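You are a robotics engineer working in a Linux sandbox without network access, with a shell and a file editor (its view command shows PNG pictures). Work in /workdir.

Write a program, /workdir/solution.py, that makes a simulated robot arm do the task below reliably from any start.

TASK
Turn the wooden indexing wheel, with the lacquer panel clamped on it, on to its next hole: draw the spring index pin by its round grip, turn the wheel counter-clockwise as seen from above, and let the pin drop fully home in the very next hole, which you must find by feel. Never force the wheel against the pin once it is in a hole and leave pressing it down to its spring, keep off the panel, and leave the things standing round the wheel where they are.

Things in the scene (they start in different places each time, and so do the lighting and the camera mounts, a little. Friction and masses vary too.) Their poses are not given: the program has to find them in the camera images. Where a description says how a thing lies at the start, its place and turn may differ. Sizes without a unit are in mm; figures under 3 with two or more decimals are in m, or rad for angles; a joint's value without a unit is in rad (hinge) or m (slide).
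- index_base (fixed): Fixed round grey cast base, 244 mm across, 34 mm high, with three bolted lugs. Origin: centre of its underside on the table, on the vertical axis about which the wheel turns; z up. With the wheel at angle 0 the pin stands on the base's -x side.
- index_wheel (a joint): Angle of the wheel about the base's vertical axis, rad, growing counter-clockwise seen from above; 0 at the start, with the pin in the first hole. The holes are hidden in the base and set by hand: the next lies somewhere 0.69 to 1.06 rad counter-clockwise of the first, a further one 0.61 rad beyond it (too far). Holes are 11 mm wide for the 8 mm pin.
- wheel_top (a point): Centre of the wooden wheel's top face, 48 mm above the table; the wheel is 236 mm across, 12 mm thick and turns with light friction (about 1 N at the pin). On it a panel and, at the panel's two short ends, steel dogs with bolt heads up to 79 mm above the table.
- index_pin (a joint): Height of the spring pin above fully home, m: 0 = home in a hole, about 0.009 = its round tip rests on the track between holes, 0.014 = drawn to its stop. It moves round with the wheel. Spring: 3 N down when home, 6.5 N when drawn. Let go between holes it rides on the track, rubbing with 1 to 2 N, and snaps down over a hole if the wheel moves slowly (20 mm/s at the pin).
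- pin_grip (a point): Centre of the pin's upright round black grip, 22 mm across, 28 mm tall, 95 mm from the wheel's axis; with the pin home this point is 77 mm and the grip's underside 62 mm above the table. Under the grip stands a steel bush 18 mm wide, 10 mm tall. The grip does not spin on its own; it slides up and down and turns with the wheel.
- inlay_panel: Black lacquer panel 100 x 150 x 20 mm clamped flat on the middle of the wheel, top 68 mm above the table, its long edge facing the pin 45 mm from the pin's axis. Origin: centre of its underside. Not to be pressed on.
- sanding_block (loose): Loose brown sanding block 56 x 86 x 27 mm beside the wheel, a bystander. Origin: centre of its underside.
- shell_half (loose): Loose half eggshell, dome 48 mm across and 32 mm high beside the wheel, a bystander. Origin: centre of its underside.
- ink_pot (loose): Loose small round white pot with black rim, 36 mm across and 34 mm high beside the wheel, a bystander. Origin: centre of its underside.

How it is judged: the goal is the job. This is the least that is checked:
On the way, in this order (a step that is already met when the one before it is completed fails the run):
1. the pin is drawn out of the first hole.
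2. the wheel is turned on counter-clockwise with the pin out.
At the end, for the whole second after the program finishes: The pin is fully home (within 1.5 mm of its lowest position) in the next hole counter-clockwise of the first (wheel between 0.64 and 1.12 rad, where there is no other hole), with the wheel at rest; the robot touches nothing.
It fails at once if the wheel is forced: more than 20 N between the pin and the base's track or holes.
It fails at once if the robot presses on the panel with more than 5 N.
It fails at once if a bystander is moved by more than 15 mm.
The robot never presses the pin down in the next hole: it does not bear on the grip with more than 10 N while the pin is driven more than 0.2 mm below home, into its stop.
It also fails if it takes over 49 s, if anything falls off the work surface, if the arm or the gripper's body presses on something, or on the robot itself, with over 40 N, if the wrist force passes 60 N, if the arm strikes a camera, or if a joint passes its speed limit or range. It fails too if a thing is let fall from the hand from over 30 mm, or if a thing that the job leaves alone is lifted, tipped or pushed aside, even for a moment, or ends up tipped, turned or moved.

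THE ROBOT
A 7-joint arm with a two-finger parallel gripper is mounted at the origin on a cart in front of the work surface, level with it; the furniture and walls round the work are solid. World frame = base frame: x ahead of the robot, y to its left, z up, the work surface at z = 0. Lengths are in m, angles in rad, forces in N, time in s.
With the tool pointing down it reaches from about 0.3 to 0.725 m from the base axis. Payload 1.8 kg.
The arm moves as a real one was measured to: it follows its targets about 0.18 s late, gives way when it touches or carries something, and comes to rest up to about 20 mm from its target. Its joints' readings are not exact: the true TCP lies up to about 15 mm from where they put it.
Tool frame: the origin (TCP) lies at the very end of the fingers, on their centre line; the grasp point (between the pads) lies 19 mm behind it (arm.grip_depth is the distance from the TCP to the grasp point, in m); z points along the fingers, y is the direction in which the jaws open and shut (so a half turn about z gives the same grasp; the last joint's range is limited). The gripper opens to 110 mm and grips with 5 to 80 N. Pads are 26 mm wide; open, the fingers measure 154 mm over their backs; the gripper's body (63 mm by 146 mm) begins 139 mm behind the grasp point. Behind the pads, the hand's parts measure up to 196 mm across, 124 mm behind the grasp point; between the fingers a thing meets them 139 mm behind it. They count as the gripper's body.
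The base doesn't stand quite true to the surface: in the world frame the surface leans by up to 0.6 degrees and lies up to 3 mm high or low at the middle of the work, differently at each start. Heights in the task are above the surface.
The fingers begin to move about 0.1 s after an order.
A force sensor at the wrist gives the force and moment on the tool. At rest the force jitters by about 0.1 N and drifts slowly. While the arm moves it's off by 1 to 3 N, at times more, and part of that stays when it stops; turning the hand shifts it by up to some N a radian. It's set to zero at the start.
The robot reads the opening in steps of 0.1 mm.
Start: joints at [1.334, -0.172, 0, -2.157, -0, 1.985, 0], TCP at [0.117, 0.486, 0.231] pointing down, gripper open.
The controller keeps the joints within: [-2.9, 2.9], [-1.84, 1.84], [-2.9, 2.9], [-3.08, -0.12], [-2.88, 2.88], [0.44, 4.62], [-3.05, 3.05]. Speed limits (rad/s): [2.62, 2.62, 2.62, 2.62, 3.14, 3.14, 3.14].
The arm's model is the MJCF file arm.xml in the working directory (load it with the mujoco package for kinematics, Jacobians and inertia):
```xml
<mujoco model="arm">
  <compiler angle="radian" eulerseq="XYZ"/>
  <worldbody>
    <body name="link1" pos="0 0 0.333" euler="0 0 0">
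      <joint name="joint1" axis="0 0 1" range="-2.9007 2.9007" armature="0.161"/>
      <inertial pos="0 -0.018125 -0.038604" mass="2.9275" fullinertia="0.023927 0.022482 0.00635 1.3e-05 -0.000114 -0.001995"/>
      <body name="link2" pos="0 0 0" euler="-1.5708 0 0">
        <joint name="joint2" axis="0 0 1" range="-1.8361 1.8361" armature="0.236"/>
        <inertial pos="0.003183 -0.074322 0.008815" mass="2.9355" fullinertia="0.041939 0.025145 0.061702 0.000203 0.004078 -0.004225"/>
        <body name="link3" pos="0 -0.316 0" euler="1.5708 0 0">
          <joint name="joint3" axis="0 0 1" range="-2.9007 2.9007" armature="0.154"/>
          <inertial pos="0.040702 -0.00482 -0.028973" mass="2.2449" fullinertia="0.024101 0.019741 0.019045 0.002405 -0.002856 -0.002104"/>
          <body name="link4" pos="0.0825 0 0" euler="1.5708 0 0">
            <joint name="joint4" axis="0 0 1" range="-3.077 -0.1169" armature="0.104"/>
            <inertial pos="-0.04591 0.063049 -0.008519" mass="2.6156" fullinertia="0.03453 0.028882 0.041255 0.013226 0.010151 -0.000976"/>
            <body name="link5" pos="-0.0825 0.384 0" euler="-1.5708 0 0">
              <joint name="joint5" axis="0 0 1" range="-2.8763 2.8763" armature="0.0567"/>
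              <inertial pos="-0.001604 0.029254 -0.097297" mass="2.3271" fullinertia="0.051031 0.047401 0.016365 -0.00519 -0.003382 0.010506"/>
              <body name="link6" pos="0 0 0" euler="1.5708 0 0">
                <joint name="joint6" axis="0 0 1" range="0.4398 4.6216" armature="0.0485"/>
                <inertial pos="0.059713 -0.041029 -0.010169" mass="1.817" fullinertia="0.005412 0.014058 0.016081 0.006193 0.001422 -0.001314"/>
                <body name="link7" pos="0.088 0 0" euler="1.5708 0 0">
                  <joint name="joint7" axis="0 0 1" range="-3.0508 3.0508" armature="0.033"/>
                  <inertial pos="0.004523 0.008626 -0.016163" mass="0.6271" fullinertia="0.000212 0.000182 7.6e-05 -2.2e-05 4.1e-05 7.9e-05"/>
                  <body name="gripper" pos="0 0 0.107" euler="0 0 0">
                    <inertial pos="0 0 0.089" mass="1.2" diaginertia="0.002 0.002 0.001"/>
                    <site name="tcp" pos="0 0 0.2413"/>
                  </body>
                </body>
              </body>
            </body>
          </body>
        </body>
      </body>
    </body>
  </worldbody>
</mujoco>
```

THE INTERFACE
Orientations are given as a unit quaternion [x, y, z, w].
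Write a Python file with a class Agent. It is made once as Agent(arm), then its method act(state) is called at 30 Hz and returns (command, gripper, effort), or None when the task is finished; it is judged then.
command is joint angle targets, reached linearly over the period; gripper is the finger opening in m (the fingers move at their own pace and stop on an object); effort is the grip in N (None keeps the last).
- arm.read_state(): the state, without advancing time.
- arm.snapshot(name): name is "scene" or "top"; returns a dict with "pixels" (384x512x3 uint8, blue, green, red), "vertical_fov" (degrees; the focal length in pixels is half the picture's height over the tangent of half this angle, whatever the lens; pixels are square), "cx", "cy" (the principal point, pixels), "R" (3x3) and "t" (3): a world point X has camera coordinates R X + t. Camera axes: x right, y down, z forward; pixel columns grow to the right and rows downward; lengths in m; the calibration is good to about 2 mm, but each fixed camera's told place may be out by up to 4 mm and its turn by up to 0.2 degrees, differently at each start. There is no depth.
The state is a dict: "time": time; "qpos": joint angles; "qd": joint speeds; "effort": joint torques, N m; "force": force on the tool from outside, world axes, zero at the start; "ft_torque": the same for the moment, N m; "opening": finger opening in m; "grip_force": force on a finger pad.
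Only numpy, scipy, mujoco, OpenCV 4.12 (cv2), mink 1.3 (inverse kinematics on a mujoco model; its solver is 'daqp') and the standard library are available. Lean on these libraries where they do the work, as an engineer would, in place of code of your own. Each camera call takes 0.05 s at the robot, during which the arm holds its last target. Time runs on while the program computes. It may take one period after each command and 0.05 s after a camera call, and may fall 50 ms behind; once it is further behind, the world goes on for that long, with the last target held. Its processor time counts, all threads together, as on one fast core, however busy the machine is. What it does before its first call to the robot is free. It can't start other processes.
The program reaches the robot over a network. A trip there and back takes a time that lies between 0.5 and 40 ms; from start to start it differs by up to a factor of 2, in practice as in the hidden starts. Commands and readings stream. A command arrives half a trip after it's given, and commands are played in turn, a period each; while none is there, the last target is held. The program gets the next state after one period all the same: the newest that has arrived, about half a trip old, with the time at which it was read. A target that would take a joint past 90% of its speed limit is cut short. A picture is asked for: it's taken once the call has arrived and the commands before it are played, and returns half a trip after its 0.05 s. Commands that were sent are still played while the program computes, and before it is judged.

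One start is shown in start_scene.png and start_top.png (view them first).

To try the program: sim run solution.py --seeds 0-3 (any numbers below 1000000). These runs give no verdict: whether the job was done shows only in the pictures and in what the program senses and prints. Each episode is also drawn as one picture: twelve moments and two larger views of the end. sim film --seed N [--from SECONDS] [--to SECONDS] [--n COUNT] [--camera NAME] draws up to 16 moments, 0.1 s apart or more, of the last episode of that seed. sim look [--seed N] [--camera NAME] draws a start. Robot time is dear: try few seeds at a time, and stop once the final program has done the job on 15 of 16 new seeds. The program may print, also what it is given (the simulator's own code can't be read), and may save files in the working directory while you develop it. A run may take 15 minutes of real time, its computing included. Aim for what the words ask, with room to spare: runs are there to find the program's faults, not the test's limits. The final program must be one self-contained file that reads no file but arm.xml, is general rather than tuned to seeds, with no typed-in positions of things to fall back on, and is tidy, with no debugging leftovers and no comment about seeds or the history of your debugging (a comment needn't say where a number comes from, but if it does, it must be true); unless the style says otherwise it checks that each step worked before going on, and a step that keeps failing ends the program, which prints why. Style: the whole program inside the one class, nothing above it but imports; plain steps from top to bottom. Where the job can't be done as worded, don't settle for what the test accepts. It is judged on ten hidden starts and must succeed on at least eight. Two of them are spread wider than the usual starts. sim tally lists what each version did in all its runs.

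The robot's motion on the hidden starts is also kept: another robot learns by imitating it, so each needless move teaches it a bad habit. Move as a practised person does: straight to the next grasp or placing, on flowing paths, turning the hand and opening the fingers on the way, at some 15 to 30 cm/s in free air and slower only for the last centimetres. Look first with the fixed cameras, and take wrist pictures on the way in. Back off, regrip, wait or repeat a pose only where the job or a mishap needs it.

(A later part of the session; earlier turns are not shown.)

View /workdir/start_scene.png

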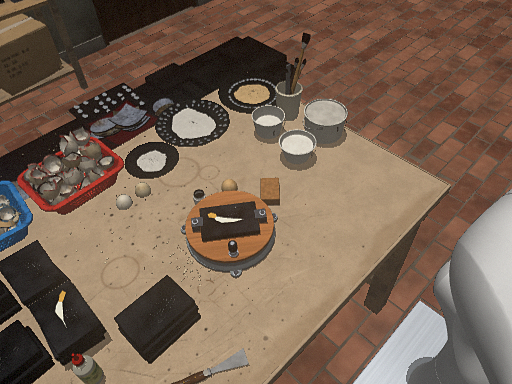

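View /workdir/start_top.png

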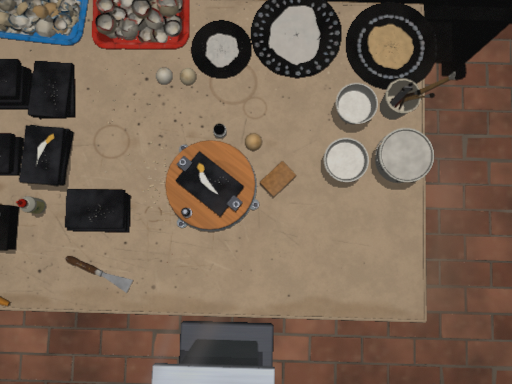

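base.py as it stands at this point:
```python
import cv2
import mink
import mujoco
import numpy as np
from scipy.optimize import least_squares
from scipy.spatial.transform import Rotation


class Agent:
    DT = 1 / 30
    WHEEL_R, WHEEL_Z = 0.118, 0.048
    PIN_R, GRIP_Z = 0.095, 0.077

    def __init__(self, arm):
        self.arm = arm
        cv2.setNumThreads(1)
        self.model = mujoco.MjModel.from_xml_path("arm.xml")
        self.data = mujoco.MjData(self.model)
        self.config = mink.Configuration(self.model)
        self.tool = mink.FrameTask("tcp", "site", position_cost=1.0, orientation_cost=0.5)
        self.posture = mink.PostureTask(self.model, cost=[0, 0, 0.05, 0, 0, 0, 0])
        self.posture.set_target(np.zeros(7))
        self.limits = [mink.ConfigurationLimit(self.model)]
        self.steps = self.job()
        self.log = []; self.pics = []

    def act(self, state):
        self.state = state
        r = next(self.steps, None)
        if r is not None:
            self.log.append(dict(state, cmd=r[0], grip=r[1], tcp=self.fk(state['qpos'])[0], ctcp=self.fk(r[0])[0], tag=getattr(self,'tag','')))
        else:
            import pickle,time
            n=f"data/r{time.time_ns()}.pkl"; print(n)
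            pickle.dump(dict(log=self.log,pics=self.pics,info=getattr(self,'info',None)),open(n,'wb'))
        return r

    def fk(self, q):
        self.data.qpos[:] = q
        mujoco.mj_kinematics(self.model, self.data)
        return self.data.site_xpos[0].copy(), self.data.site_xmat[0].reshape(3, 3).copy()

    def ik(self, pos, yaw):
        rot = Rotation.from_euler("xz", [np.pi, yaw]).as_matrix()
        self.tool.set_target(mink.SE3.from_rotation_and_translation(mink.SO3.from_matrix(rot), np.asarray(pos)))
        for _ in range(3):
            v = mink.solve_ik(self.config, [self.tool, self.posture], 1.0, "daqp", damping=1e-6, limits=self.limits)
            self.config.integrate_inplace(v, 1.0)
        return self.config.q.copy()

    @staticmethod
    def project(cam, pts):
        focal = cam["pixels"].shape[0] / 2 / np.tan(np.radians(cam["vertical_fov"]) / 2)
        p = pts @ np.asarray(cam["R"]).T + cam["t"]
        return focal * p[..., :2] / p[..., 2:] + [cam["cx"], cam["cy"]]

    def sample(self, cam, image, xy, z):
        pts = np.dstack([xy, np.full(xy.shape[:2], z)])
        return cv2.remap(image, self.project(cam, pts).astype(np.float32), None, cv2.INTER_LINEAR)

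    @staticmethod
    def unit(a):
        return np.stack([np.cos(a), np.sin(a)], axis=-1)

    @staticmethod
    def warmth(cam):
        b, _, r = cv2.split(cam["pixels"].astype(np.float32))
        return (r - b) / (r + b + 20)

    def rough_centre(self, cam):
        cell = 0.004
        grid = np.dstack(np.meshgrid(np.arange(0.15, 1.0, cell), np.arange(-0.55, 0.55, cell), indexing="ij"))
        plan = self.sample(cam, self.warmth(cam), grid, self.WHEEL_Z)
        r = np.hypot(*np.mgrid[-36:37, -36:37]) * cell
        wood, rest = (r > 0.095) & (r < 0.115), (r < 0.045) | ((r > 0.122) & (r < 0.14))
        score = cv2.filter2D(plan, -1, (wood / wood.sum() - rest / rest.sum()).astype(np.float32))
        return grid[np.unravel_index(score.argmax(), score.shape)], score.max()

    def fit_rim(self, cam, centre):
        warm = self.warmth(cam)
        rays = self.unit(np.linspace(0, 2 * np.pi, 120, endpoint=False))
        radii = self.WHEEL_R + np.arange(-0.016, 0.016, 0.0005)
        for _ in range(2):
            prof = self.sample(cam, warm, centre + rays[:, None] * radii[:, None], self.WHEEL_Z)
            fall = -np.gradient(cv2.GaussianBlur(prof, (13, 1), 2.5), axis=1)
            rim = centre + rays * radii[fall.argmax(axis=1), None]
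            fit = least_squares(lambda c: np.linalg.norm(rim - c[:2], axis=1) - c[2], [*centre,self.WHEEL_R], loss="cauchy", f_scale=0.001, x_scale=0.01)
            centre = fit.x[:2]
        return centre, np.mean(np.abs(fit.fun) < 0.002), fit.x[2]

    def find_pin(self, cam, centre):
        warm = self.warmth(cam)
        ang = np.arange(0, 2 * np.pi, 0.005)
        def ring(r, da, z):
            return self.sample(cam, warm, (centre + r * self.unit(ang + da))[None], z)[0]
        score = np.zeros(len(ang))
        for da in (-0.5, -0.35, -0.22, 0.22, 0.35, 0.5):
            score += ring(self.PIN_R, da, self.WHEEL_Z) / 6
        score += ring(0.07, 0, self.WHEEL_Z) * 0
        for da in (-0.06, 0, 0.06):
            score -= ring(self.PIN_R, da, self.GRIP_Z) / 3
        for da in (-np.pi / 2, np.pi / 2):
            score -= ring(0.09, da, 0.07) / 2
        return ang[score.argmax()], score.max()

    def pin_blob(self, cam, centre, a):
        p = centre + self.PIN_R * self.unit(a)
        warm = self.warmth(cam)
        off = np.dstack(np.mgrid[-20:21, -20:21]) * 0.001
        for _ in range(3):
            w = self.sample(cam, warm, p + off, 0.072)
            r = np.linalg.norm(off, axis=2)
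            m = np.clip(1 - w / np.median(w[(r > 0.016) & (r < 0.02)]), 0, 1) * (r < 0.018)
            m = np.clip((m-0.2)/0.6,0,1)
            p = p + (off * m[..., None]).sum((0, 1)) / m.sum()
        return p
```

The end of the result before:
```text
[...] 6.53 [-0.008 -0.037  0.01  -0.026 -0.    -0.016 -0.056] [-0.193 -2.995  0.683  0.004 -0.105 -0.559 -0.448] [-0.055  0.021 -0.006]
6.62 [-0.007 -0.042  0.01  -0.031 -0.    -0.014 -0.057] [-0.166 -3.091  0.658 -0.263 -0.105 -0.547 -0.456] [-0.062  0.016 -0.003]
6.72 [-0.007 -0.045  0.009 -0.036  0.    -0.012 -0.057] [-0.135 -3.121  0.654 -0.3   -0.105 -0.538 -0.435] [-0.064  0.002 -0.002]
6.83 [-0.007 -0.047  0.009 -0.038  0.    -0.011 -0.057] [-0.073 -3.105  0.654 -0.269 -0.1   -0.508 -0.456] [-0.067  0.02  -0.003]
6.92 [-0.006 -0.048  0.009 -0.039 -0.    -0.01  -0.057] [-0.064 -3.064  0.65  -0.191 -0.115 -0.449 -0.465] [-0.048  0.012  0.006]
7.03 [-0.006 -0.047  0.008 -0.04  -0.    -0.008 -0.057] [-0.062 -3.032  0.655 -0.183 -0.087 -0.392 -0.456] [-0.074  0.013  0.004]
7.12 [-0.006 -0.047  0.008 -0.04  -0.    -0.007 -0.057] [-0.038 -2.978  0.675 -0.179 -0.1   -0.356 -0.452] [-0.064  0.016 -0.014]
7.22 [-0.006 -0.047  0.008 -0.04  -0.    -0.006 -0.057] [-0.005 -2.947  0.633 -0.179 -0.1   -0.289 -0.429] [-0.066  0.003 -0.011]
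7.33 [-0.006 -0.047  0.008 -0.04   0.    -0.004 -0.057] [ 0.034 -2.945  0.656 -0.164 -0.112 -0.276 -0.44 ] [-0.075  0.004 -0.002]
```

```bash
cd /workdir; cat > id2.py <<'E'
import pickle,glob,numpy as np,mujoco,sys
np.set_printoptions(precision=3,suppress=True,linewidth=200)
m=mujoco.MjModel.from_xml_path('arm.xml'); D=mujoco.MjData(m)
for f in sorted(glob.glob('data/r*.pkl'))[-3:]:
    L=pickle.load(open(f,'rb'))['log']
    g=lambda k:np.array([l[k] for l in L]); q,qd,c,e,t=g('qpos'),g('qd'),g('cmd'),g('effort'),g('time')
    G=[];Js=[];Ms=[]
    for a,b in zip(q,qd):
        D.qpos[:]=a; D.qvel[:]=b; mujoco.mj_forward(m,D); G.append(D.qfrc_bias.copy())
        jp=np.zeros((3,7));jr=jp.copy(); mujoco.mj_jacBody(m,D,jp,jr,m.body('gripper').id); Js.append(np.r_[jp,jr])
        M=np.zeros((7,7)); 
        for i in range(7): mujoco.mj_mulM(m,D,M[i],np.eye(7)[i])
        Ms.append(M)
    e=e-np.array(G); qdd=np.gradient(qd,axis=0)*30
    best=None
    for dl in np.arange(0,5,.25):
        cc=np.stack([np.interp(np.arange(len(t))-dl,np.arange(len(t)),c[:,j]) for j in range(7)],1)
        X=[];Y=[]
        for i in range(5,len(t)):
            J=Js[i]; er=cc[i]-q[i]; P=J[:3].T@J[:3]; R=J[3:].T@J[3:]
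            X.append(np.c_[np.diag(er),P@er,R@er,-np.diag(qd[i]),-P@qd[i],-R@qd[i],np.eye(7)]); Y.append(e[i])
        X=np.vstack(X);Y=np.concatenate(Y); w=np.linalg.lstsq(X,Y,rcond=None)[0]; r=np.std(X@w-Y)
        if best is None or r<best[0]: best=(r,dl,w)
    r,dl,w=best; print(r,dl,'\nK',w[:9],'\nD',w[9:18],'\nb',w[18:])
    fr=e-np.einsum('nij,nj->ni',np.array(Ms),qdd)
    for j in range(7):
        print(j+1,[np.round(np.percentile(fr[k,j],[20,50,80]),2) if k.sum()>3 else None for k in (qd[:,j]>.01,qd[:,j]<-.01)])
E
python id2.py
```

```text
0.04388854136036819 2.75 
K [ 38.976  28.885  59.013  23.564  19.191  24.312   8.026 373.49   15.442] 
D [  5.809   6.79  -22.6     5.979  -2.216   2.102   0.94   40.463   2.324] 
b [-0.005  0.051 -0.115  0.101  0.016  0.008 -0.073]
1 [None, array([-0.82, -0.78, -0.74])]
2 [array([-0.14, -0.02,  0.13]), array([-2.35, -2.1 , -1.7 ])]
3 [None, array([-0.9 , -0.83, -0.76])]
4 [array([1.68, 1.74, 1.81]), array([-0.28, -0.26, -0.23])]
5 [None, None]
6 [array([0.92, 0.95, 0.98]), None]
7 [None, array([-0.47, -0.45, -0.44])]
0.0577576502831314 3.25 
K [  49.159   31.229   24.936   28.091 -107.651   24.058   10.299  361.766   14.526] 
D [  6.568   7.092 -32.435   6.382  -3.455   1.702   1.131  38.877   2.165] 
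b [-0.083 -0.213  0.05  -0.032  0.002 -0.036 -0.04 ]
1 [None, array([-1.01, -0.97, -0.79])]
2 [array([-0.36, -0.25, -0.19]), array([-2.63, -2.48, -2.38])]
3 [None, array([-0.68, -0.66, -0.62])]
4 [array([1.53, 1.58, 1.62]), array([-0.43, -0.39, -0.35])]
5 [None, None]
6 [array([0.86, 0.89, 0.95]), None]
7 [array([0.38, 0.4 , 0.44]), array([-0.46, -0.45, -0.43])]
0.052362085620876284 3.25 
K [  49.949   30.881   43.95    26.495 -102.072   24.264    9.088  374.228   14.381] 
D [  6.647   7.061 -29.047   5.876  -1.276   1.736   1.019  40.959   2.265] 
b [-0.056 -0.173 -0.102 -0.025 -0.014 -0.026 -0.082]
1 [None, array([-1.01, -0.92, -0.79])]
2 [array([-0.5 , -0.37, -0.28]), array([-2.96, -2.88, -2.73])]
3 [None, array([-0.76, -0.71, -0.66])]
4 [array([1.63, 1.69, 1.73]), array([-0.31, -0.16, -0.11])]
5 [None, None]
6 [array([0.9 , 0.94, 1.02]), None]
7 [None, array([-0.46, -0.45, -0.44])]
```

```bash
cd /workdir; cat > ctl.py <<'E'

    KQ = np.array([40, 30, 50, 25, 35, 25, 10.0])
    DQ = np.array([4, 6, 5, 5, 3, 2, 1.0])
    KX = np.array([400, 400, 400, 15, 15, 15.0])
    DX = np.array([37, 37, 37, 2, 2, 2.0])
    FRICTION = np.array([0.7, 1.1, 0.6, 0.95, 0.5, 0.7, 0.43])
    BIAS = np.array([0, -1.2, 0, 0.7, 0, 0.2, 0])
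    LAG = 3

    def snap(self):
        self.pics.append(dict({n:self.arm.snapshot(n) for n in ("scene","top")}, state=self.arm.read_state(),tag=getattr(self,'tag','')))

    def begin(self):
        self.config.update(self.state['qpos']); p,R=self.fk(self.state['qpos'])
        self.pose=np.r_[p,np.arctan2(R[1,0],R[0,0])]
        self.refs=[(self.ik(p,self.pose[3]),p)]*(self.LAG+1)
        self.trim=np.zeros(3)

    def drive(self, pose, opening, hold=(1,1,1), load=(0,0,0)):
        self.pose=np.array(pose)
        q=self.ik(pose[:3],pose[3])
        self.refs=self.refs[1:]+[(q,self.pose[:3])]
        vel=(q-self.refs[-2][0])/self.DT
        acc=(q-2*self.refs[-2][0]+self.refs[-3][0])/self.DT**2
        err=(self.refs[0][1]-self.fk(self.state['qpos'])[0])*hold
        self.err=err
        self.data.qpos[:]=q
        mujoco.mj_forward(self.model,self.data)
        jf,jt=np.zeros((6,7)),np.zeros((6,7))
        mujoco.mj_jacBody(self.model,self.data,jf[:3],jf[3:],self.model.body('gripper').id)
        mujoco.mj_jacSite(self.model,self.data,jt[:3],jt[3:],0)
        K=np.diag(self.KQ)+jf.T*self.KX@jf
        D=np.diag(self.DQ)+jf.T*self.DX@jf
        inertia=np.zeros(7); mujoco.mj_mulM(self.model,self.data,inertia,acc)
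        self.trim=np.clip(self.trim+1200*self.DT*np.clip(err,-.005,.005),-6,6)
        qerr=np.linalg.pinv(jt)[:,:3]@err
        tau=D@vel+inertia+self.BIAS+0.85*self.FRICTION*np.tanh((vel+1.5*qerr)/0.01)+jt[:3].T@(self.trim+load)
        self.state=dict(self.state,ref=self.refs[0][1],trim=self.trim)
        return q+np.linalg.solve(K,tau),opening,20

    def line(self, goal, T, grip, **k):
        p0=self.pose.copy(); n=int(T/self.DT)
        for i in range(1,n+1):
            s=i/n; s=s**3*(10-15*s+6*s*s)
            yield self.drive(p0+(np.array(goal)-p0)*s,grip,**k)
E
cat > e2_tail.py <<'E'

    def job(self):
        self.snap(); top,scene=self.pics[0]['top'],self.pics[0]['scene']
        c,_=self.rough_centre(top); c1=self.fit_rim(top,c)[0]; c2=self.fit_rim(scene,c1)[0]
        a=self.find_pin(top,c1)[0]; p=self.pin_blob(top,c1,a)-c1; a=np.arctan2(p[1],p[0])%(2*np.pi)
        c=(c1+c2)/2; pin=c+self.PIN_R*self.unit(a); self.info=dict(c1=c1,c2=c2,a=a)
        self.begin()
        yaw=a if a<1.6 else a-np.pi
        self.tag='go'
        yield from self.line([*pin,0.12,yaw],3.0,0.07)
        yield from self.line(self.pose,0.4,0.07)
        self.snap()
        touch=[]
        for dy in (0.7,-0.7):
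            self.tag='down'
            yield from self.line([*pin,0.08,yaw+dy],1.5,0.06)
            yield from self.line(self.pose,0.3,0.06)
            self.snap()
            self.tag='close'
            yield from self.line(self.pose,1.5,0.0,hold=0)
            p,R=self.fk(self.state['qpos']); print('close',p-[*pin,.08],R[:,1],self.state['opening'],self.state['force'])
            touch.append((p,R,self.state['opening']))
            yield from self.line(self.pose,0.5,0.06,hold=0)
        self.tag='touch'
        yield from self.line([*pin,0.075,yaw],1.0,0.06)
        f0=self.state['force'].copy()
        while self.state['force'][2]-f0[2]<3 and self.pose[2]>0.02:
            yield self.drive(self.pose-[0,0,0.0004,0],0.06)
        p,R=self.fk(self.state['qpos']); print('touch z',p[2]); self.info.update(touch=touch,z=p[2])
        self.tag='lift'
        yield from self.line([*pin,0.12,yaw],1.0,0.07)
        self.tag='wiggle'
        q0=self.state['qpos'].copy()
        for i in range(120):
            yield q0+np.array([.05,.04,.05,.06,.08,.08,.1])*np.sin(i/120*4*np.pi)*[1,-1,-1,1,1,1,1],0.07,20
E
sed -i 's/dict(state, cmd/dict(self.state, cmd/' base.py
cat base.py ctl.py e2_tail.py > e2.py; sim run e2.py --seeds 3-5; python id2.py
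cat > show.py <<'E'
import pickle,glob,sys,numpy as np
np.set_printoptions(precision=1,suppress=True,linewidth=200,floatmode='fixed',sign=' ')
d=pickle.load(open(sys.argv[1] if '/' in sys.argv[1] else sorted(glob.glob('data/r*.pkl'))[int(sys.argv[1])],'rb'))
for l in d['log'][::int(sys.argv[2])]:
    if 'ref' in l: print(f"{l['time']:.2f}",l['tag'],l['ref']*1e3,(l['tcp']-l['ref'])*1e3,l['trim'],l['force'],round(l['opening']*1e3,1))
E
python show.py -1 4
```

```text
seed 3: ran (21.0 s)
  peaks (forces smoothed over 0.04 s; joint_speed as a share of its limit): {'wrist_N': 11.25, 'joint_speed': 0.56}
  printed:
    close [ 0.00354711 -0.00367987 -0.00059462] [ 0.48827901 -0.87262505  0.01044693] 0.01848 [ 3.23814751 -2.52132095 -1.58930223]
    close [ 0.00260572  0.00053924 -0.00022648] [-0.7755202  -0.63132047 -0.00169949] 0.01848 [ 2.88275226 -1.46632264 -3.98099361]
    touch z 0.05089576640512683
    data/r1799217175952942677.pkl
seed 4: ran (20.51 s)
  peaks (forces smoothed over 0.04 s; joint_speed as a share of its limit): {'wrist_N': 16.3, 'joint_speed': 0.56}
  printed:
    close [ 0.00124987 -0.00037993 -0.00034981] [-0.31793104 -0.94809071  0.00662313] 0.018876 [ 0.14951409 -0.92512294 -0.19218179]
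    close [ 0.00829509 -0.00174941  0.00065675] [-0.98734395  0.15750663 -0.01853626] 0.018876 [ 6.15970693 -1.41829017 -2.95726071]
    touch z 0.05670822984827825
    data/r1799217177203395771.pkl
seed 5: ran (20.97 s)
  peaks (forces smoothed over 0.04 s; joint_speed as a share of its limit): {'wrist_N': 9.74, 'joint_speed': 0.56}
  printed:
    close [-9.62929829e-05 -4.48072115e-03 -8.74193589e-04] [-0.22481365 -0.97432367  0.01233698] 0.018744 [ 1.9461582  -1.49846792 -0.507024  ]
    close [ 6.98738372e-03 -1.79419787e-04  6.91960066e-05] [-0.99836139  0.05539927 -0.01433368] 0.018744 [ 2.93281496 -2.40150258 -3.09899601]
    touch z 0.05463449346345342
    data/r1799217177148923222.pkl
seed 3 drawn, picture: /workdir/pics/film_12_3.png
seed 4 drawn, picture: /workdir/pics/film_12_4.png
seed 5 drawn, picture: /workdir/pics/film_12_5.png
3 run
0.08861941541677226 4.0 
K [ 39.352  29.981  53.066  27.6    34.092  25.236   9.697 402.573  15.406] 
D [ 5.042  6.819  5.725  6.03   3.115  1.897  0.917 36.857  2.013] 
b [-0.079 -0.244 -0.062 -0.236 -0.002 -0.063 -0.046]
1 [array([0.61, 0.65, 0.68]), array([-0.89, -0.77, -0.59])]
2 [array([-0.56, -0.45, -0.37]), array([-2.8 , -2.7 , -2.54])]
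3 [array([0.76, 0.8 , 0.82]), array([-0.67, -0.6 , -0.42])]
4 [array([1.13, 1.33, 1.4 ]), array([-0.64, -0.49, -0.32])]
5 [array([0.8 , 0.84, 0.87]), array([-0.6 , -0.58, -0.53])]
6 [array([0.84, 0.86, 0.89]), array([-0.85, -0.82, -0.72])]
7 [array([0.41, 0.43, 0.45]), array([-0.45, -0.43, -0.42])]
0.08769934515515959 4.0 
K [ 40.848  32.165  52.669  27.594  35.206  24.769   9.288 400.624  16.073] 
D [ 5.343  7.166  5.645  5.654  3.411  1.873  0.868 36.864  2.098] 
b [-0.325 -0.038 -0.258 -0.113 -0.014 -0.041 -0.047]
1 [array([0.35, 0.4 , 0.44]), array([-1.15, -1.02, -0.8 ])]
2 [array([-0.59, -0.44, -0.32]), array([-2.92, -2.79, -2.62])]
3 [array([0.61, 0.65, 0.69]), array([-0.84, -0.77, -0.71])]
4 [array([1.39, 1.5 , 1.61]), array([-0.43, -0.36, -0.16])]
5 [array([0.92, 0.98, 1.01]), array([-0.57, -0.46, -0.4 ])]
6 [array([0.86, 0.89, 0.95]), array([-0.77, -0.74, -0.63])]
7 [array([0.39, 0.42, 0.45]), array([-0.45, -0.43, -0.41])]
0.087473339563678 3.75 
K [ 40.81   32.144  54.725  29.816  33.992  24.867   9.736 396.094  14.913] 
D [ 5.199  7.369  6.108  6.93   2.958  1.755  0.938 34.131  1.937] 
b [ 0.007  0.095 -0.022 -0.011  0.02  -0.012 -0.04 ]
1 [array([0.67, 0.7 , 0.72]), array([-1.13, -0.85, -0.75])]
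2 [array([-0.21, -0.1 , -0.  ]), array([-2.4 , -2.3 , -2.16])]
3 [array([-0.31,  0.76,  0.81]), array([-0.81, -0.66, -0.61])]
4 [array([1.47, 1.61, 1.68]), array([-0.34, -0.28, -0.07])]
5 [array([0.84, 0.99, 1.03]), array([-0.79, -0.53, -0.37])]
6 [array([0.91, 0.97, 1.01]), array([-0.69, -0.64, -0.53])]
7 [array([0.39, 0.42, 0.45]), array([-0.44, -0.42, -0.4 ])]
0.00 go [ 117.3  486.2  230.0] [ 0.0  0.0  0.0] [ 0.0  0.0  0.0] [ 0.0  0.0  0.0] 110.5
0.27 go [ 117.3  486.1  230.0] [-0.0  0.0  0.0] [ 0.0 -0.0 -0.0] [ 0.0  0.0 -0.1] 108.9
0.40 go [ 118.3  485.2  229.7] [-0.9  0.9  0.2] [ 0.1 -0.1 -0.0] [-0.6  0.4  0.3] 75.1
0.53 go [ 121.5  481.8  228.7] [-2.2  1.6  0.3] [ 0.4 -0.3 -0.1] [-0.4  0.5 -0.7] 70.4
0.67 go [ 128.0  475.1  226.8] [-2.9  2.2  0.3] [ 0.8 -0.6 -0.1] [-0.0  0.1  0.7] 70.0
0.80 go [ 138.4  464.3  223.6] [-3.0  2.5  0.4] [ 1.3 -1.0 -0.2] [ 0.6  0.3  2.0] 70.0
0.93 go [ 152.9  449.3  219.2] [-2.8  2.4  0.5] [ 1.7 -1.4 -0.3] [-0.2  1.8 -0.7] 70.0
1.07 go [ 171.4  430.1  213.6] [-2.5  2.2  0.6] [ 2.2 -1.8 -0.4] [ 0.5  1.9  2.6] 70.0
1.20 go [ 193.7  407.1  206.9] [-2.0  1.8  0.7] [ 2.5 -2.1 -0.5] [-1.0  0.3 -1.0] 70.0
1.33 go [ 219.2  380.7  199.2] [-1.4  1.2  0.8] [ 2.8 -2.3 -0.6] [ 1.1  0.4  0.8] 70.0
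1.47 go [ 247.1  351.8  190.8] [-1.1  0.9  0.9] [ 3.0 -2.5 -0.7] [ 1.3  0.9 -2.7] 70.0
1.60 go [ 276.6  321.2  181.9] [-1.0  0.8  1.0] [ 3.1 -2.6 -0.9] [-0.6 -0.4  0.3] 70.0
1.73 go [ 306.9  289.9  172.7] [-0.9  0.7  1.3] [ 3.3 -2.7 -1.1] [ 0.3 -0.9 -1.9] 70.0
1.87 go [ 336.9  258.8  163.6] [-0.5  0.5  1.7] [ 3.4 -2.8 -1.3] [ 1.7  1.1 -0.8] 70.0
2.00 go [ 365.8  228.9  154.9] [-0.1  0.1  1.3] [ 3.4 -2.9 -1.6] [ 0.2 -0.7  2.0] 70.0
2.13 go [ 392.6  201.2  146.8] [ 0.2 -0.7  0.9] [ 3.4 -2.8 -1.7] [-0.4  1.2  1.4] 70.0
2.27 go [ 416.5  176.4  139.6] [ 1.0 -1.5  0.8] [ 3.3 -2.6 -1.9] [ 0.4 -0.4 -0.7] 70.0
2.40 go [ 437.0  155.2  133.4] [ 1.9 -2.3  0.7] [ 3.0 -2.3 -2.0] [ 1.2 -0.4 -2.2] 70.0
2.53 go [ 453.5  138.1  128.4] [ 2.6 -3.2  0.3] [ 2.7 -1.8 -2.1] [-0.5  0.1  0.3] 70.0
2.67 go [ 465.9  125.2  124.6] [ 2.8 -3.8 -0.3] [ 2.2 -1.2 -2.1] [ 0.5 -0.3  0.5] 70.0
2.80 go [ 474.3  116.5  122.1] [ 2.6 -4.1 -1.1] [ 1.8 -0.6 -1.9] [-0.4 -0.4 -0.2] 70.0
2.93 go [ 479.1  111.6  120.7] [ 2.1 -4.0 -1.6] [ 1.4  0.1 -1.7] [ 0.2  1.0  0.4] 70.0
3.07 go [ 481.0  109.6  120.1] [ 1.8 -3.4 -1.9] [ 1.1  0.6 -1.4] [ 0.5  0.1 -0.5] 70.0
3.20 go [ 481.3  109.3  120.0] [ 1.5 -2.5 -1.8] [ 0.8  1.1 -1.1] [ 0.7  0.4 -0.1] 70.0
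3.33 go [ 481.3  109.3  120.0] [ 1.4 -1.9 -1.8] [ 0.6  1.4 -0.8] [ 0.6  0.4  0.1] 70.0
3.47 go [ 481.3  109.3  120.0] [ 1.3 -1.5 -1.8] [ 0.4  1.7 -0.5] [ 0.6  0.4 -0.1] 70.0
3.74 down [ 481.3  109.3  120.0] [ 1.1 -1.0 -1.8] [ 0.2  1.9 -0.2] [ 0.6  0.6 -0.0] 70.0
3.88 down [ 481.3  109.3  119.8] [ 1.1 -0.8 -1.6] [ 0.0  2.0  0.0] [ 0.3  0.7 -0.1] 62.0
4.01 down [ 481.3  109.3  118.3] [ 1.0 -0.5 -0.1] [-0.1  2.1  0.2] [ 0.2  0.2 -0.5] 60.1
4.14 down [ 481.3  109.3  115.1] [ 0.6 -0.2  2.0] [-0.3  2.2 -0.0] [ 0.2 -0.1 -0.3] 60.1
4.28 down [ 481.3  109.3  110.2] [ 0.2 -0.2  2.9] [-0.3  2.2 -0.5] [ 0.8  0.7 -1.3] 60.1
4.41 down [ 481.3  109.3  104.1] [-0.3 -0.2  2.5] [-0.3  2.2 -0.9] [ 0.1 -0.5  0.8] 60.1
4.54 down [ 481.3  109.3   97.5] [-0.7 -0.3  1.3] [-0.2  2.3 -1.2] [ 0.4  1.1 -1.5] 60.1
4.67 down [ 481.3  109.3   91.2] [-0.9 -0.2  0.2] [-0.1  2.3 -1.3] [ 1.3  0.7 -0.1] 60.1
4.81 down [ 481.3  109.3   85.9] [-0.6 -0.1 -0.5] [ 0.0  2.3 -1.2] [ 0.5 -0.5  0.9] 60.1
4.94 down [ 481.3  109.3   82.3] [-0.1  0.0 -0.8] [ 0.1  2.3 -1.1] [-0.3  0.5 -0.3] 60.1
5.08 down [ 481.3  109.3   80.5] [ 0.6  0.2 -0.6] [ 0.0  2.3 -1.0] [ 0.1  1.2 -0.2] 60.1
5.21 down [ 481.3  109.3   80.0] [ 0.7  0.2 -0.4] [-0.1  2.3 -0.9] [ 0.2  0.5 -0.2] 60.1
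5.34 down [ 481.3  109.3   80.0] [ 0.7  0.2 -0.4] [-0.2  2.2 -0.9] [ 0.2  0.3  0.1] 60.1
5.47 close [ 481.3  109.3   80.0] [ 0.7  0.2 -0.4] [-0.3  2.2 -0.8] [ 0.4  0.4 -0.2] 60.1
5.75 close [ 481.3  109.3   80.0] [ 0.7  0.2 -0.4] [-0.3  2.2 -0.8] [ 0.2  0.5 -0.1] 58.3
5.88 close [ 481.3  109.3   80.0] [ 0.5 -0.4 -0.5] [-0.3  2.2 -0.8] [ 3.9 -2.7 -0.4] 18.9
6.02 close [ 481.3  109.3   80.0] [ 1.2 -0.4 -0.4] [-0.3  2.2 -0.8] [ 0.4 -0.8  0.1] 18.9
6.15 close [ 481.3  109.3   80.0] [ 1.2 -0.4 -0.4] [-0.3  2.2 -0.8] [ 0.4 -0.7 -0.4] 18.9
6.28 close [ 481.3  109.3   80.0] [ 1.2 -0.4 -0.4] [-0.3  2.2 -0.8] [-0.0 -0.9 -0.1] 18.9
6.42 close [ 481.3  109.3   80.0] [ 1.2 -0.4 -0.4] [-0.3  2.2 -0.8] [ 0.3 -1.0 -0.1] 18.9
6.55 close [ 481.3  109.3   80.0] [ 1.2 -0.4 -0.4] [-0.3  2.2 -0.8] [ 0.3 -1.0 -0.2] 18.9
6.68 close [ 481.3  109.3   80.0] [ 1.2 -0.4 -0.4] [-0.3  2.2 -0.8] [ 0.1 -0.8 -0.1] 18.9
6.82 close [ 481.3  109.3   80.0] [ 1.2 -0.4 -0.4] [-0.3  2.2 -0.8] [ 0.3 -0.9 -0.3] 18.9
6.95 close [ 481.3  109.3   80.0] [ 1.2 -0.4 -0.4] [-0.3  2.2 -0.8] [ 0.4 -0.9 -0.1] 18.9
7.08 close [ 481.3  109.3   80.0] [ 1.2 -0.4 -0.4] [-0.3  2.2 -0.8] [ 0.4 -0.8 -0.3] 18.9
7.22 close [ 481.3  109.3   80.0] [ 1.2 -0.4 -0.4] [-0.3  2.2 -0.8] [ 0.2 -0.9 -0.1] 18.9
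7.35 close [ 481.3  109.3   80.0] [ 1.2 -0.2 -0.4] [-0.3  2.2 -0.8] [ 0.3  0.4  0.2] 49.2
7.48 close [ 481.3  109.3   80.0] [ 1.1  0.0 -0.4] [-0.3  2.2 -0.8] [-0.0  0.3  0.1] 59.4
7.62 down [ 481.3  109.3   80.0] [ 1.1  0.1 -0.4] [-0.3  2.2 -0.8] [ 0.1  0.3 -0.1] 59.9
7.75 down [ 481.3  109.3   80.0] [ 1.1  0.1 -0.4] [-0.5  2.2 -0.8] [ 0.2  0.4 -0.1] 60.1
7.88 down [ 481.3  109.3   80.0] [ 1.1  0.2 -0.4] [-0.7  2.2 -0.7] [ 1.6  0.5  0.3] 60.1
8.02 down [ 481.3  109.3   80.0] [ 1.1  0.2 -0.4] [-0.8  2.2 -0.6] [-0.2  0.6  0.6] 60.1
8.15 down [ 481.3  109.3   80.0] [ 1.1  0.2 -0.4] [-1.0  2.1 -0.6] [ 0.1 -1.5  0.6] 60.1
8.28 down [ 481.3  109.3   80.0] [ 1.0  0.2 -0.5] [-1.2  2.1 -0.5] [ 1.0  1.1  0.9] 60.1
8.42 down [ 481.3  109.3   80.0] [ 0.7  0.2 -0.7] [-1.3  2.0 -0.4] [-2.1  0.4 -0.4] 60.1
8.55 down [ 481.3  109.3   80.0] [ 0.5  0.1 -0.8] [-1.4  2.0 -0.3] [-1.5  0.4 -0.8] 60.1
8.68 down [ 481.3  109.3   80.0] [ 0.5  0.1 -0.8] [-1.5  2.0 -0.2] [ 0.9  0.4 -0.5] 60.1
8.82 down [ 481.3  109.3   80.0] [ 0.5  0.1 -0.8] [-1.5  2.0 -0.0] [ 0.5  1.0 -0.1] 60.1
8.95 down [ 481.3  109.3   80.0] [ 0.5  0.1 -0.8] [-1.6  2.0  0.1] [ 1.3  1.1 -0.0] 60.1
9.08 down [ 481.3  109.3   80.0] [ 0.5  0.1 -0.8] [-1.7  2.0  0.2] [ 0.6  0.4  0.6] 60.1
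9.22 down [ 481.3  109.3   80.0] [ 0.5  0.1 -0.8] [-1.8  1.9  0.3] [ 0.7  0.5  0.2] 60.1
9.35 down [ 481.3  109.3   80.0] [ 0.5  0.1 -0.8] [-1.9  1.9  0.5] [ 0.3  0.4  0.3] 60.1
9.62 close [ 481.3  109.3   80.0] [ 0.5  0.2 -0.8] [-1.9  1.9  0.5] [ 0.5  0.4  0.3] 60.1
9.76 close [ 481.3  109.3   80.0] [ 0.5  0.2 -0.8] [-1.9  1.9  0.5] [ 2.8 -1.1 -2.5] 40.1
9.89 close [ 481.3  109.3   80.0] [ 8.3 -1.7  0.7] [-1.9  1.9  0.5] [ 5.9 -1.7 -2.4] 18.9
10.03 close [ 481.3  109.3   80.0] [ 8.3 -1.7  0.6] [-1.9  1.9  0.5] [ 6.0 -1.5 -2.8] 18.9
10.16 close [ 481.3  109.3   80.0] [ 8.3 -1.8  0.7] [-1.9  1.9  0.5] [ 6.2 -1.4 -3.0] 18.9
10.29 close [ 481.3  109.3   80.0] [ 8.3 -1.8  0.6] [-1.9  1.9  0.5] [ 5.9 -1.4 -3.0] 18.9
10.43 close [ 481.3  109.3   80.0] [ 8.3 -1.7  0.6] [-1.9  1.9  0.5] [ 6.3 -1.4 -3.2] 18.9
10.56 close [ 481.3  109.3   80.0] [ 8.3 -1.7  0.7] [-1.9  1.9  0.5] [ 6.4 -1.6 -3.1] 18.9
10.69 close [ 481.3  109.3   80.0] [ 8.3 -1.7  0.7] [-1.9  1.9  0.5] [ 6.1 -1.6 -3.1] 18.9
10.82 close [ 481.3  109.3   80.0] [ 8.3 -1.7  0.7] [-1.9  1.9  0.5] [ 6.1 -1.6 -3.1] 18.9
10.96 close [ 481.3  109.3   80.0] [ 8.3 -1.7  0.7] [-1.9  1.9  0.5] [ 6.1 -1.5 -2.9] 18.9
11.09 close [ 481.3  109.3   80.0] [ 8.3 -1.8  0.7] [-1.9  1.9  0.5] [ 6.2 -1.6 -3.0] 18.9
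11.22 close [ 481.3  109.3   80.0] [ 7.6 -1.8  0.4] [-1.9  1.9  0.5] [ 0.5 -0.2  0.5] 28.0
11.36 close [ 481.3  109.3   80.0] [ 3.7 -0.6 -0.7] [-1.9  1.9  0.5] [-0.1  0.4 -0.2] 57.3
11.49 close [ 481.3  109.3   80.0] [ 2.6  0.6 -1.1] [-1.9  1.9  0.5] [ 0.8  0.5 -0.2] 59.8
11.62 touch [ 481.3  109.3   80.0] [ 2.5  0.7 -1.1] [-2.2  1.8  0.6] [ 0.5  0.4 -0.0] 59.9
11.76 touch [ 481.3  109.3   79.9] [ 1.6  0.5 -1.6] [-2.5  1.7  0.9] [ 0.8  1.0 -0.3] 60.1
11.89 touch [ 481.3  109.3   79.4] [-0.4  0.0 -2.6] [-2.6  1.7  1.2] [-1.0  0.0  1.0] 60.1
12.03 touch [ 481.3  109.3   78.4] [-1.2 -0.2 -2.2] [-2.4  1.7  1.6] [ 0.4 -0.5  0.5] 60.1
12.16 touch [ 481.3  109.3   77.2] [-1.2 -0.2 -1.0] [-2.2  1.8  1.9] [-0.1  0.6  0.8] 60.1
12.29 touch [ 481.3  109.3   76.0] [-1.2 -0.2  0.2] [-2.0  1.8  1.9] [-0.5  0.9 -1.1] 60.1
12.43 touch [ 481.3  109.3   75.3] [-1.2 -0.2  0.9] [-1.8  1.8  1.8] [ 0.0  0.1 -0.0] 60.1
12.56 touch [ 481.3  109.3   75.0] [-1.2 -0.2  1.2] [-1.7  1.8  1.6] [ 0.3  0.4 -0.2] 60.1
12.69 touch [ 481.3  109.3   74.2] [-1.3 -0.2  1.9] [-1.5  1.9  1.4] [ 1.1  0.8  0.7] 60.1
12.82 touch [ 481.3  109.3   72.6] [-1.9 -0.3  2.3] [-1.2  1.9  1.0] [ 0.3  0.5 -0.0] 60.1
12.96 touch [ 481.3  109.3   71.0] [-2.1 -0.4  2.7] [-0.9  2.0  0.6] [ 0.1  0.3  0.1] 60.1
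13.09 touch [ 481.3  109.3   69.4] [-1.5 -0.2  2.7] [-0.6  2.0  0.2] [ 0.3  0.6  0.1] 60.1
13.22 touch [ 481.3  109.3   67.8] [-0.7 -0.0  2.2] [-0.4  2.0 -0.2] [ 0.3  0.5 -0.3] 60.1
13.36 touch [ 481.3  109.3   66.2] [-0.2  0.1  1.6] [-0.4  2.0 -0.5] [-0.3  0.8  0.0] 60.1
13.49 touch [ 481.3  109.3   64.6] [-0.0  0.2  0.9] [-0.4  2.0 -0.7] [ 0.2  0.5  0.1] 60.1
13.62 touch [ 481.3  109.3   63.0] [-0.3  0.1  0.2] [-0.3  2.0 -0.8] [ 0.2  1.0 -0.3] 60.1
13.76 touch [ 481.3  109.3   61.4] [-0.4  0.1 -0.0] [-0.3  1.9 -0.8] [-0.0  0.1 -0.2] 60.1
13.89 touch [ 481.3  109.3   59.8] [-0.1  0.2  0.1] [-0.2  1.9 -0.8] [ 0.6  0.6 -0.1] 60.1
14.03 touch [ 481.3  109.3   58.2] [ 0.2  0.3  0.2] [-0.2  1.9 -0.8] [-0.0  0.6  0.2] 60.1
14.16 touch [ 481.3  109.3   56.6] [ 0.3  0.3  0.3] [-0.3  1.8 -0.8] [ 0.4  0.5  1.8] 60.1
14.29 lift [ 481.3  109.3   55.4] [ 0.4  0.4  1.3] [-0.4  1.8 -1.0] [-0.5  0.2  2.7] 59.9
14.43 lift [ 481.3  109.3   57.7] [ 0.9  0.5 -0.1] [-0.5  1.7 -1.1] [ 0.4  0.1  0.0] 69.0
14.56 lift [ 481.3  109.3   65.9] [ 1.6  0.6 -4.3] [-0.7  1.6 -0.7] [ 0.7 -0.2 -0.2] 70.0
14.69 lift [ 481.3  109.3   79.7] [ 0.6  0.3 -7.2] [-0.9  1.5  0.1] [-0.7  0.8 -1.3] 70.0
14.82 lift [ 481.3  109.3   95.7] [ 0.2  0.1 -6.6] [-0.9  1.5  0.9] [ 0.6 -0.9 -0.6] 70.0
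14.96 lift [ 481.3  109.3  109.5] [ 0.7  0.0 -3.4] [-1.0  1.5  1.6] [-0.3  0.9  0.4] 70.0
15.09 lift [ 481.3  109.3  117.7] [ 1.1  0.0  0.0] [-1.1  1.5  1.8] [-0.3  0.1 -0.1] 70.0
```

```bash
cd /workdir; cat > v4.py <<'E'
import pickle,glob,sys,cv2,numpy as np
from base import Agent
Agent.job=lambda s:None
A=Agent(None)
rows=[]
for f in sorted(glob.glob('data/r*.pkl')):
    d=pickle.load(open(f,'rb')); r=[]
    P=d['pics'][1]
    c=P['scene']; p,R=A.fk(P['state']['qpos']); u,v=A.project(c,p+[0,0,.03]).astype(int)
    im=c['pixels'][v-40:v+40,u-40:u+40]
    b,g,rr=cv2.split(cv2.GaussianBlur(im,(3,3),.6).astype('f4'))
    y=(g-b)/(rr+g+b+15); hue=(g-b)/(rr-b+5)
    r=[im,cv2.applyColorMap(np.clip(y*700,0,255).astype('u1'),2),cv2.applyColorMap(np.clip(hue*255,0,255).astype('u1'),2)]
    rows.append(np.vstack([cv2.resize(i,None,fx=4,fy=4,interpolation=0) for i in r]))
cv2.imwrite('a.png',np.hstack(rows))
E
python v4.py
```

View /workdir/a.png

```text
/workdir/v4.py:12: RuntimeWarning: divide by zero encountered in divide
  y=(g-b)/(rr+g+b+15); hue=(g-b)/(rr-b+5)
/workdir/v4.py:12: RuntimeWarning: invalid value encountered in divide
  y=(g-b)/(rr+g+b+15); hue=(g-b)/(rr-b+5)
/workdir/v4.py:13: RuntimeWarning: invalid value encountered in cast
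  r=[im,cv2.applyColorMap(np.clip(y*700,0,255).astype('u1'),2),cv2.applyColorMap(np.clip(hue*255,0,255).astype('u1'),2)]
```

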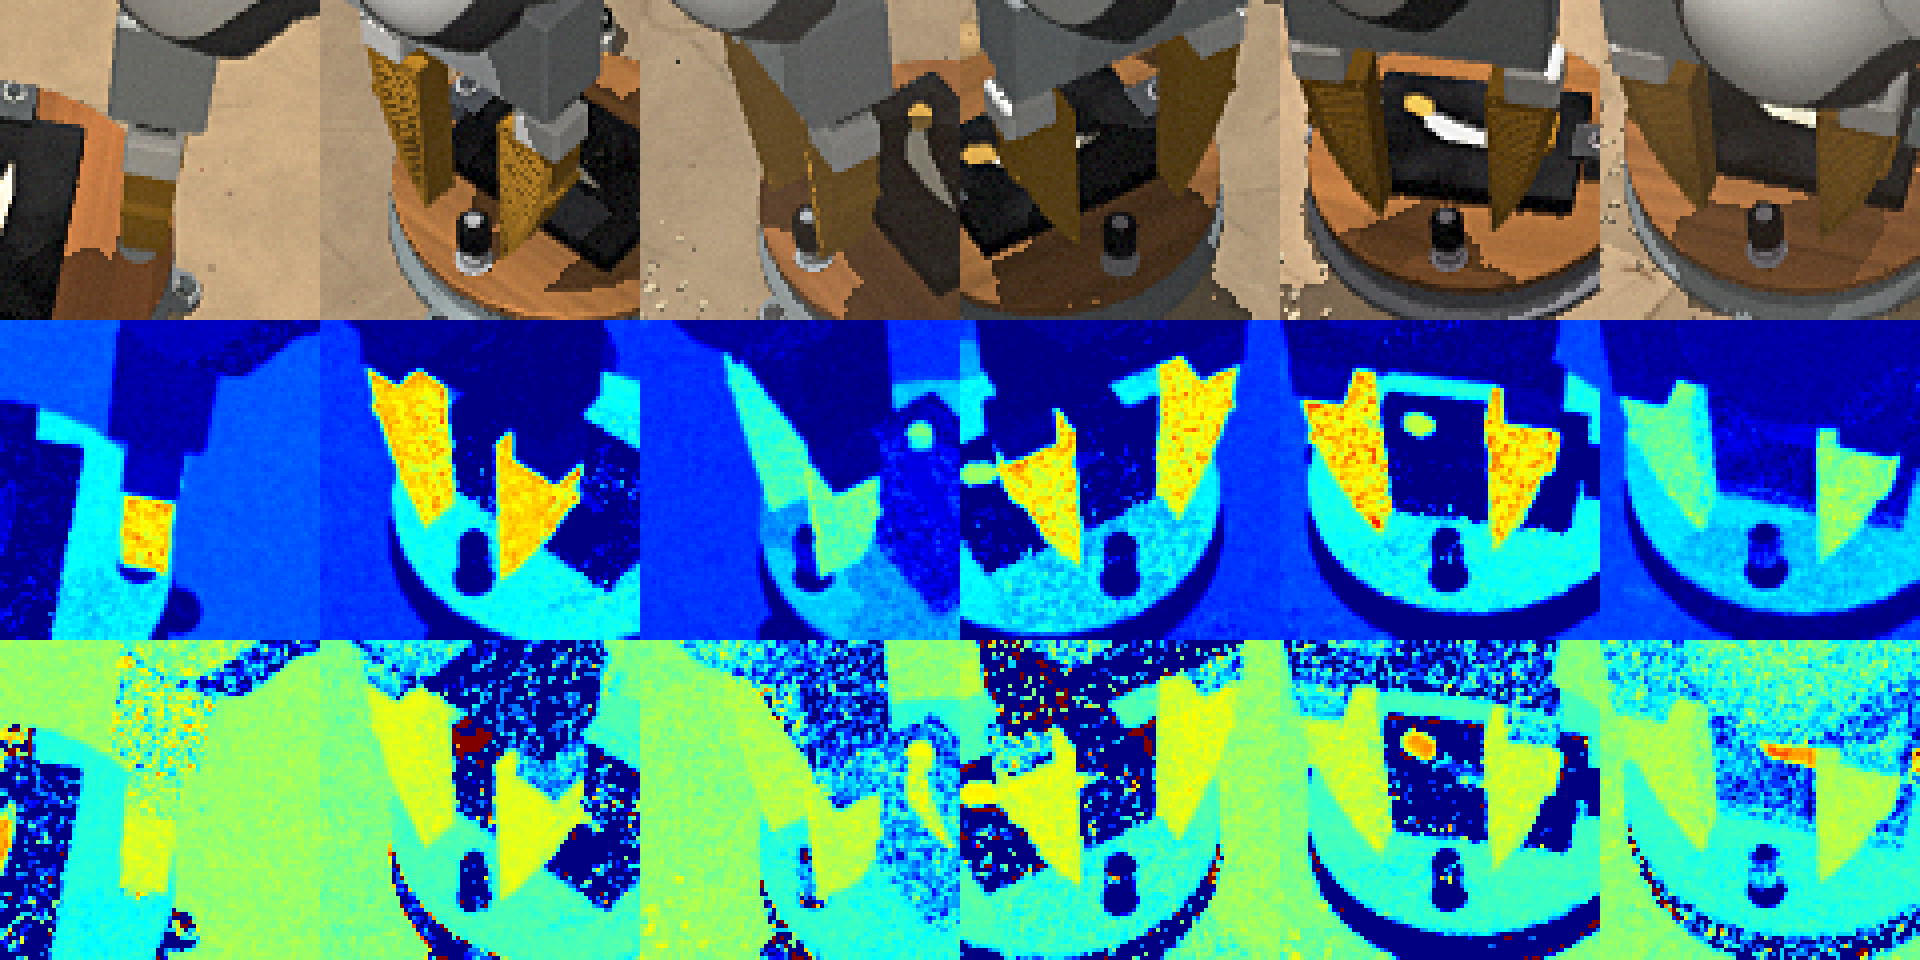

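```bash
cd /workdir; cat > v5.py <<'E'
import pickle,glob,sys,cv2,numpy as np,itertools,time
from base import Agent
Agent.job=lambda s:None
A=Agent(None)
np.set_printoptions(precision=1,suppress=True,linewidth=200,floatmode='fixed',sign=' ')
Z=3;H=40
def fit(c,p,R,op,t0=.002,sl=.4,w=.013,draw=False):
    o=np.round(A.project(c,p)).astype(int)-H
    b,g,r=cv2.split(cv2.resize(c['pixels'][o[1]:o[1]+2*H,o[0]:o[0]+2*H],None,fx=Z,fy=Z).astype('f4'))
    m=np.clip(np.minimum(((g-b)/(r+g+b+15)-.13)/.03,((g-b)/(np.abs(r-b)+5)-.5)/.05),-1,1)
    def sil(L,grow):
        im=np.zeros(m.shape,'u1')
        for s in(-1,1):
            P=np.array([[x*(w+grow),s*(op/2+y),-z] for x in(-1,1) for z in(-grow,L) for y in(-grow,t0+sl*max(z,0)+grow)])
            uv=(A.project(c,p+P@R.T)-o+.5)*Z-.5
            cv2.fillConvexPoly(im,cv2.convexHull(np.round(uv*16).astype('i4')),1,shift=4)
        return im.astype('f4')
    T=sil(.035,.008)*(2*sil(.08,0)-1); S=12*Z
    sc=cv2.matchTemplate(m,T[S:-S,S:-S],cv2.TM_CCORR)/np.abs(T).sum()
    _,mx,_,loc=cv2.minMaxLoc(sc); d=(np.array(loc)-S)/Z
    if draw:
        im=cv2.cvtColor(((m+1)*100).astype('u1'),cv2.COLOR_GRAY2BGR); TT=np.roll(T,(loc[1]-S,loc[0]-S),(0,1))
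        cs,_=cv2.findContours((TT>0).astype('u1'),0,1); cv2.drawContours(im,cs,-1,(0,0,255)); return d,mx,im
    return d,mx
if __name__=='__main__':
    D=[pickle.load(open(f,'rb')) for f in sorted(glob.glob('data/r*.pkl'))]
    P=[(q['scene'],*A.fk(q['state']['qpos']),q['state']['opening']) for d in D for q in d['pics'][1:]]
    res=sorted([(np.mean([fit(*a,*k)[1] for a in P]),k) for k in itertools.product((0,.002,.004),(.3,.4,.5,.6),(.010,.0115,.013))])[::-1]
    print(res[:6]); ims=[]
    for D_ in D:
      for q in D_['pics'][1:]:
        a=(q['scene'],*A.fk(q['state']['qpos']),q['state']['opening'])
        d,mx,im=fit(*a,*res[0][1],draw=True); ims.append(im); c=a[0]
        print(d,round(mx,2))
      I=D_['info']
      if 'touch' in I:
        pin=I['c2']+.095*A.unit(I['a'])
        # hand error (true - read) in the frame in which the scene camera puts the pin
        M=np.array([R[:2,1] for p,R,o in I['touch']]); b=np.array([R[:2,1]@(pin-p[:2]) for p,R,o in I['touch']])
        e=np.r_[np.linalg.solve(M,b),.048-I['z']]; p=a[1]
        print('  touch err',e*1e3,'-> px',A.project(c,p+e)-A.project(c,p),'c1-c2',(I['c1']-I['c2'])*1e3)
    cv2.imwrite('a.png',np.vstack([np.hstack(ims[i:i+5]) for i in (0,5,10)]))
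E
python v5.py
```

View /workdir/a.png

```text
[(np.float64(0.8061224857966105), (0, 0.5, 0.013)), (np.float64(0.8027085860570272), (0.004, 0.4, 0.013)), (np.float64(0.8012067258358002), (0.002, 0.5, 0.013)), (np.float64(0.8011620521545411), (0.002, 0.4, 0.013)), (np.float64(0.7988758941491445), (0, 0.5, 0.0115)), (np.float64(0.7962984700997671), (0.004, 0.4, 0.0115))]
[-3.0  5.7] 0.32
[-1.7  3.7] 0.93
[-1.3  6.3] 0.88
[-1.7  7.0] 0.93
[ 1.7  4.7] 0.77
[ 1.3  5.0] 0.88
[-1.0  4.3] 0.86
[-0.7  3.7] 0.8
[-1.0  4.0] 0.89
  touch err [-5.8  6.3 -2.9] -> px [-0.3  3.4] c1-c2 [ 1.0 -7.1]
[-1.7  3.7] 0.87
[-1.0  4.0] 0.86
[-1.3  3.0] 0.89
  touch err [-5.7  8.1 -6.6] -> px [-0.7  4.6] c1-c2 [-2.0 -4.0]
[ 0.7  4.0] 0.8
[ 1.3  4.7] 0.72
[ 0.7  4.0] 0.69
  touch err [-7.0  2.7 -8.7] -> px [ 1.3  4.4] c1-c2 [-2.2  0.1]
```

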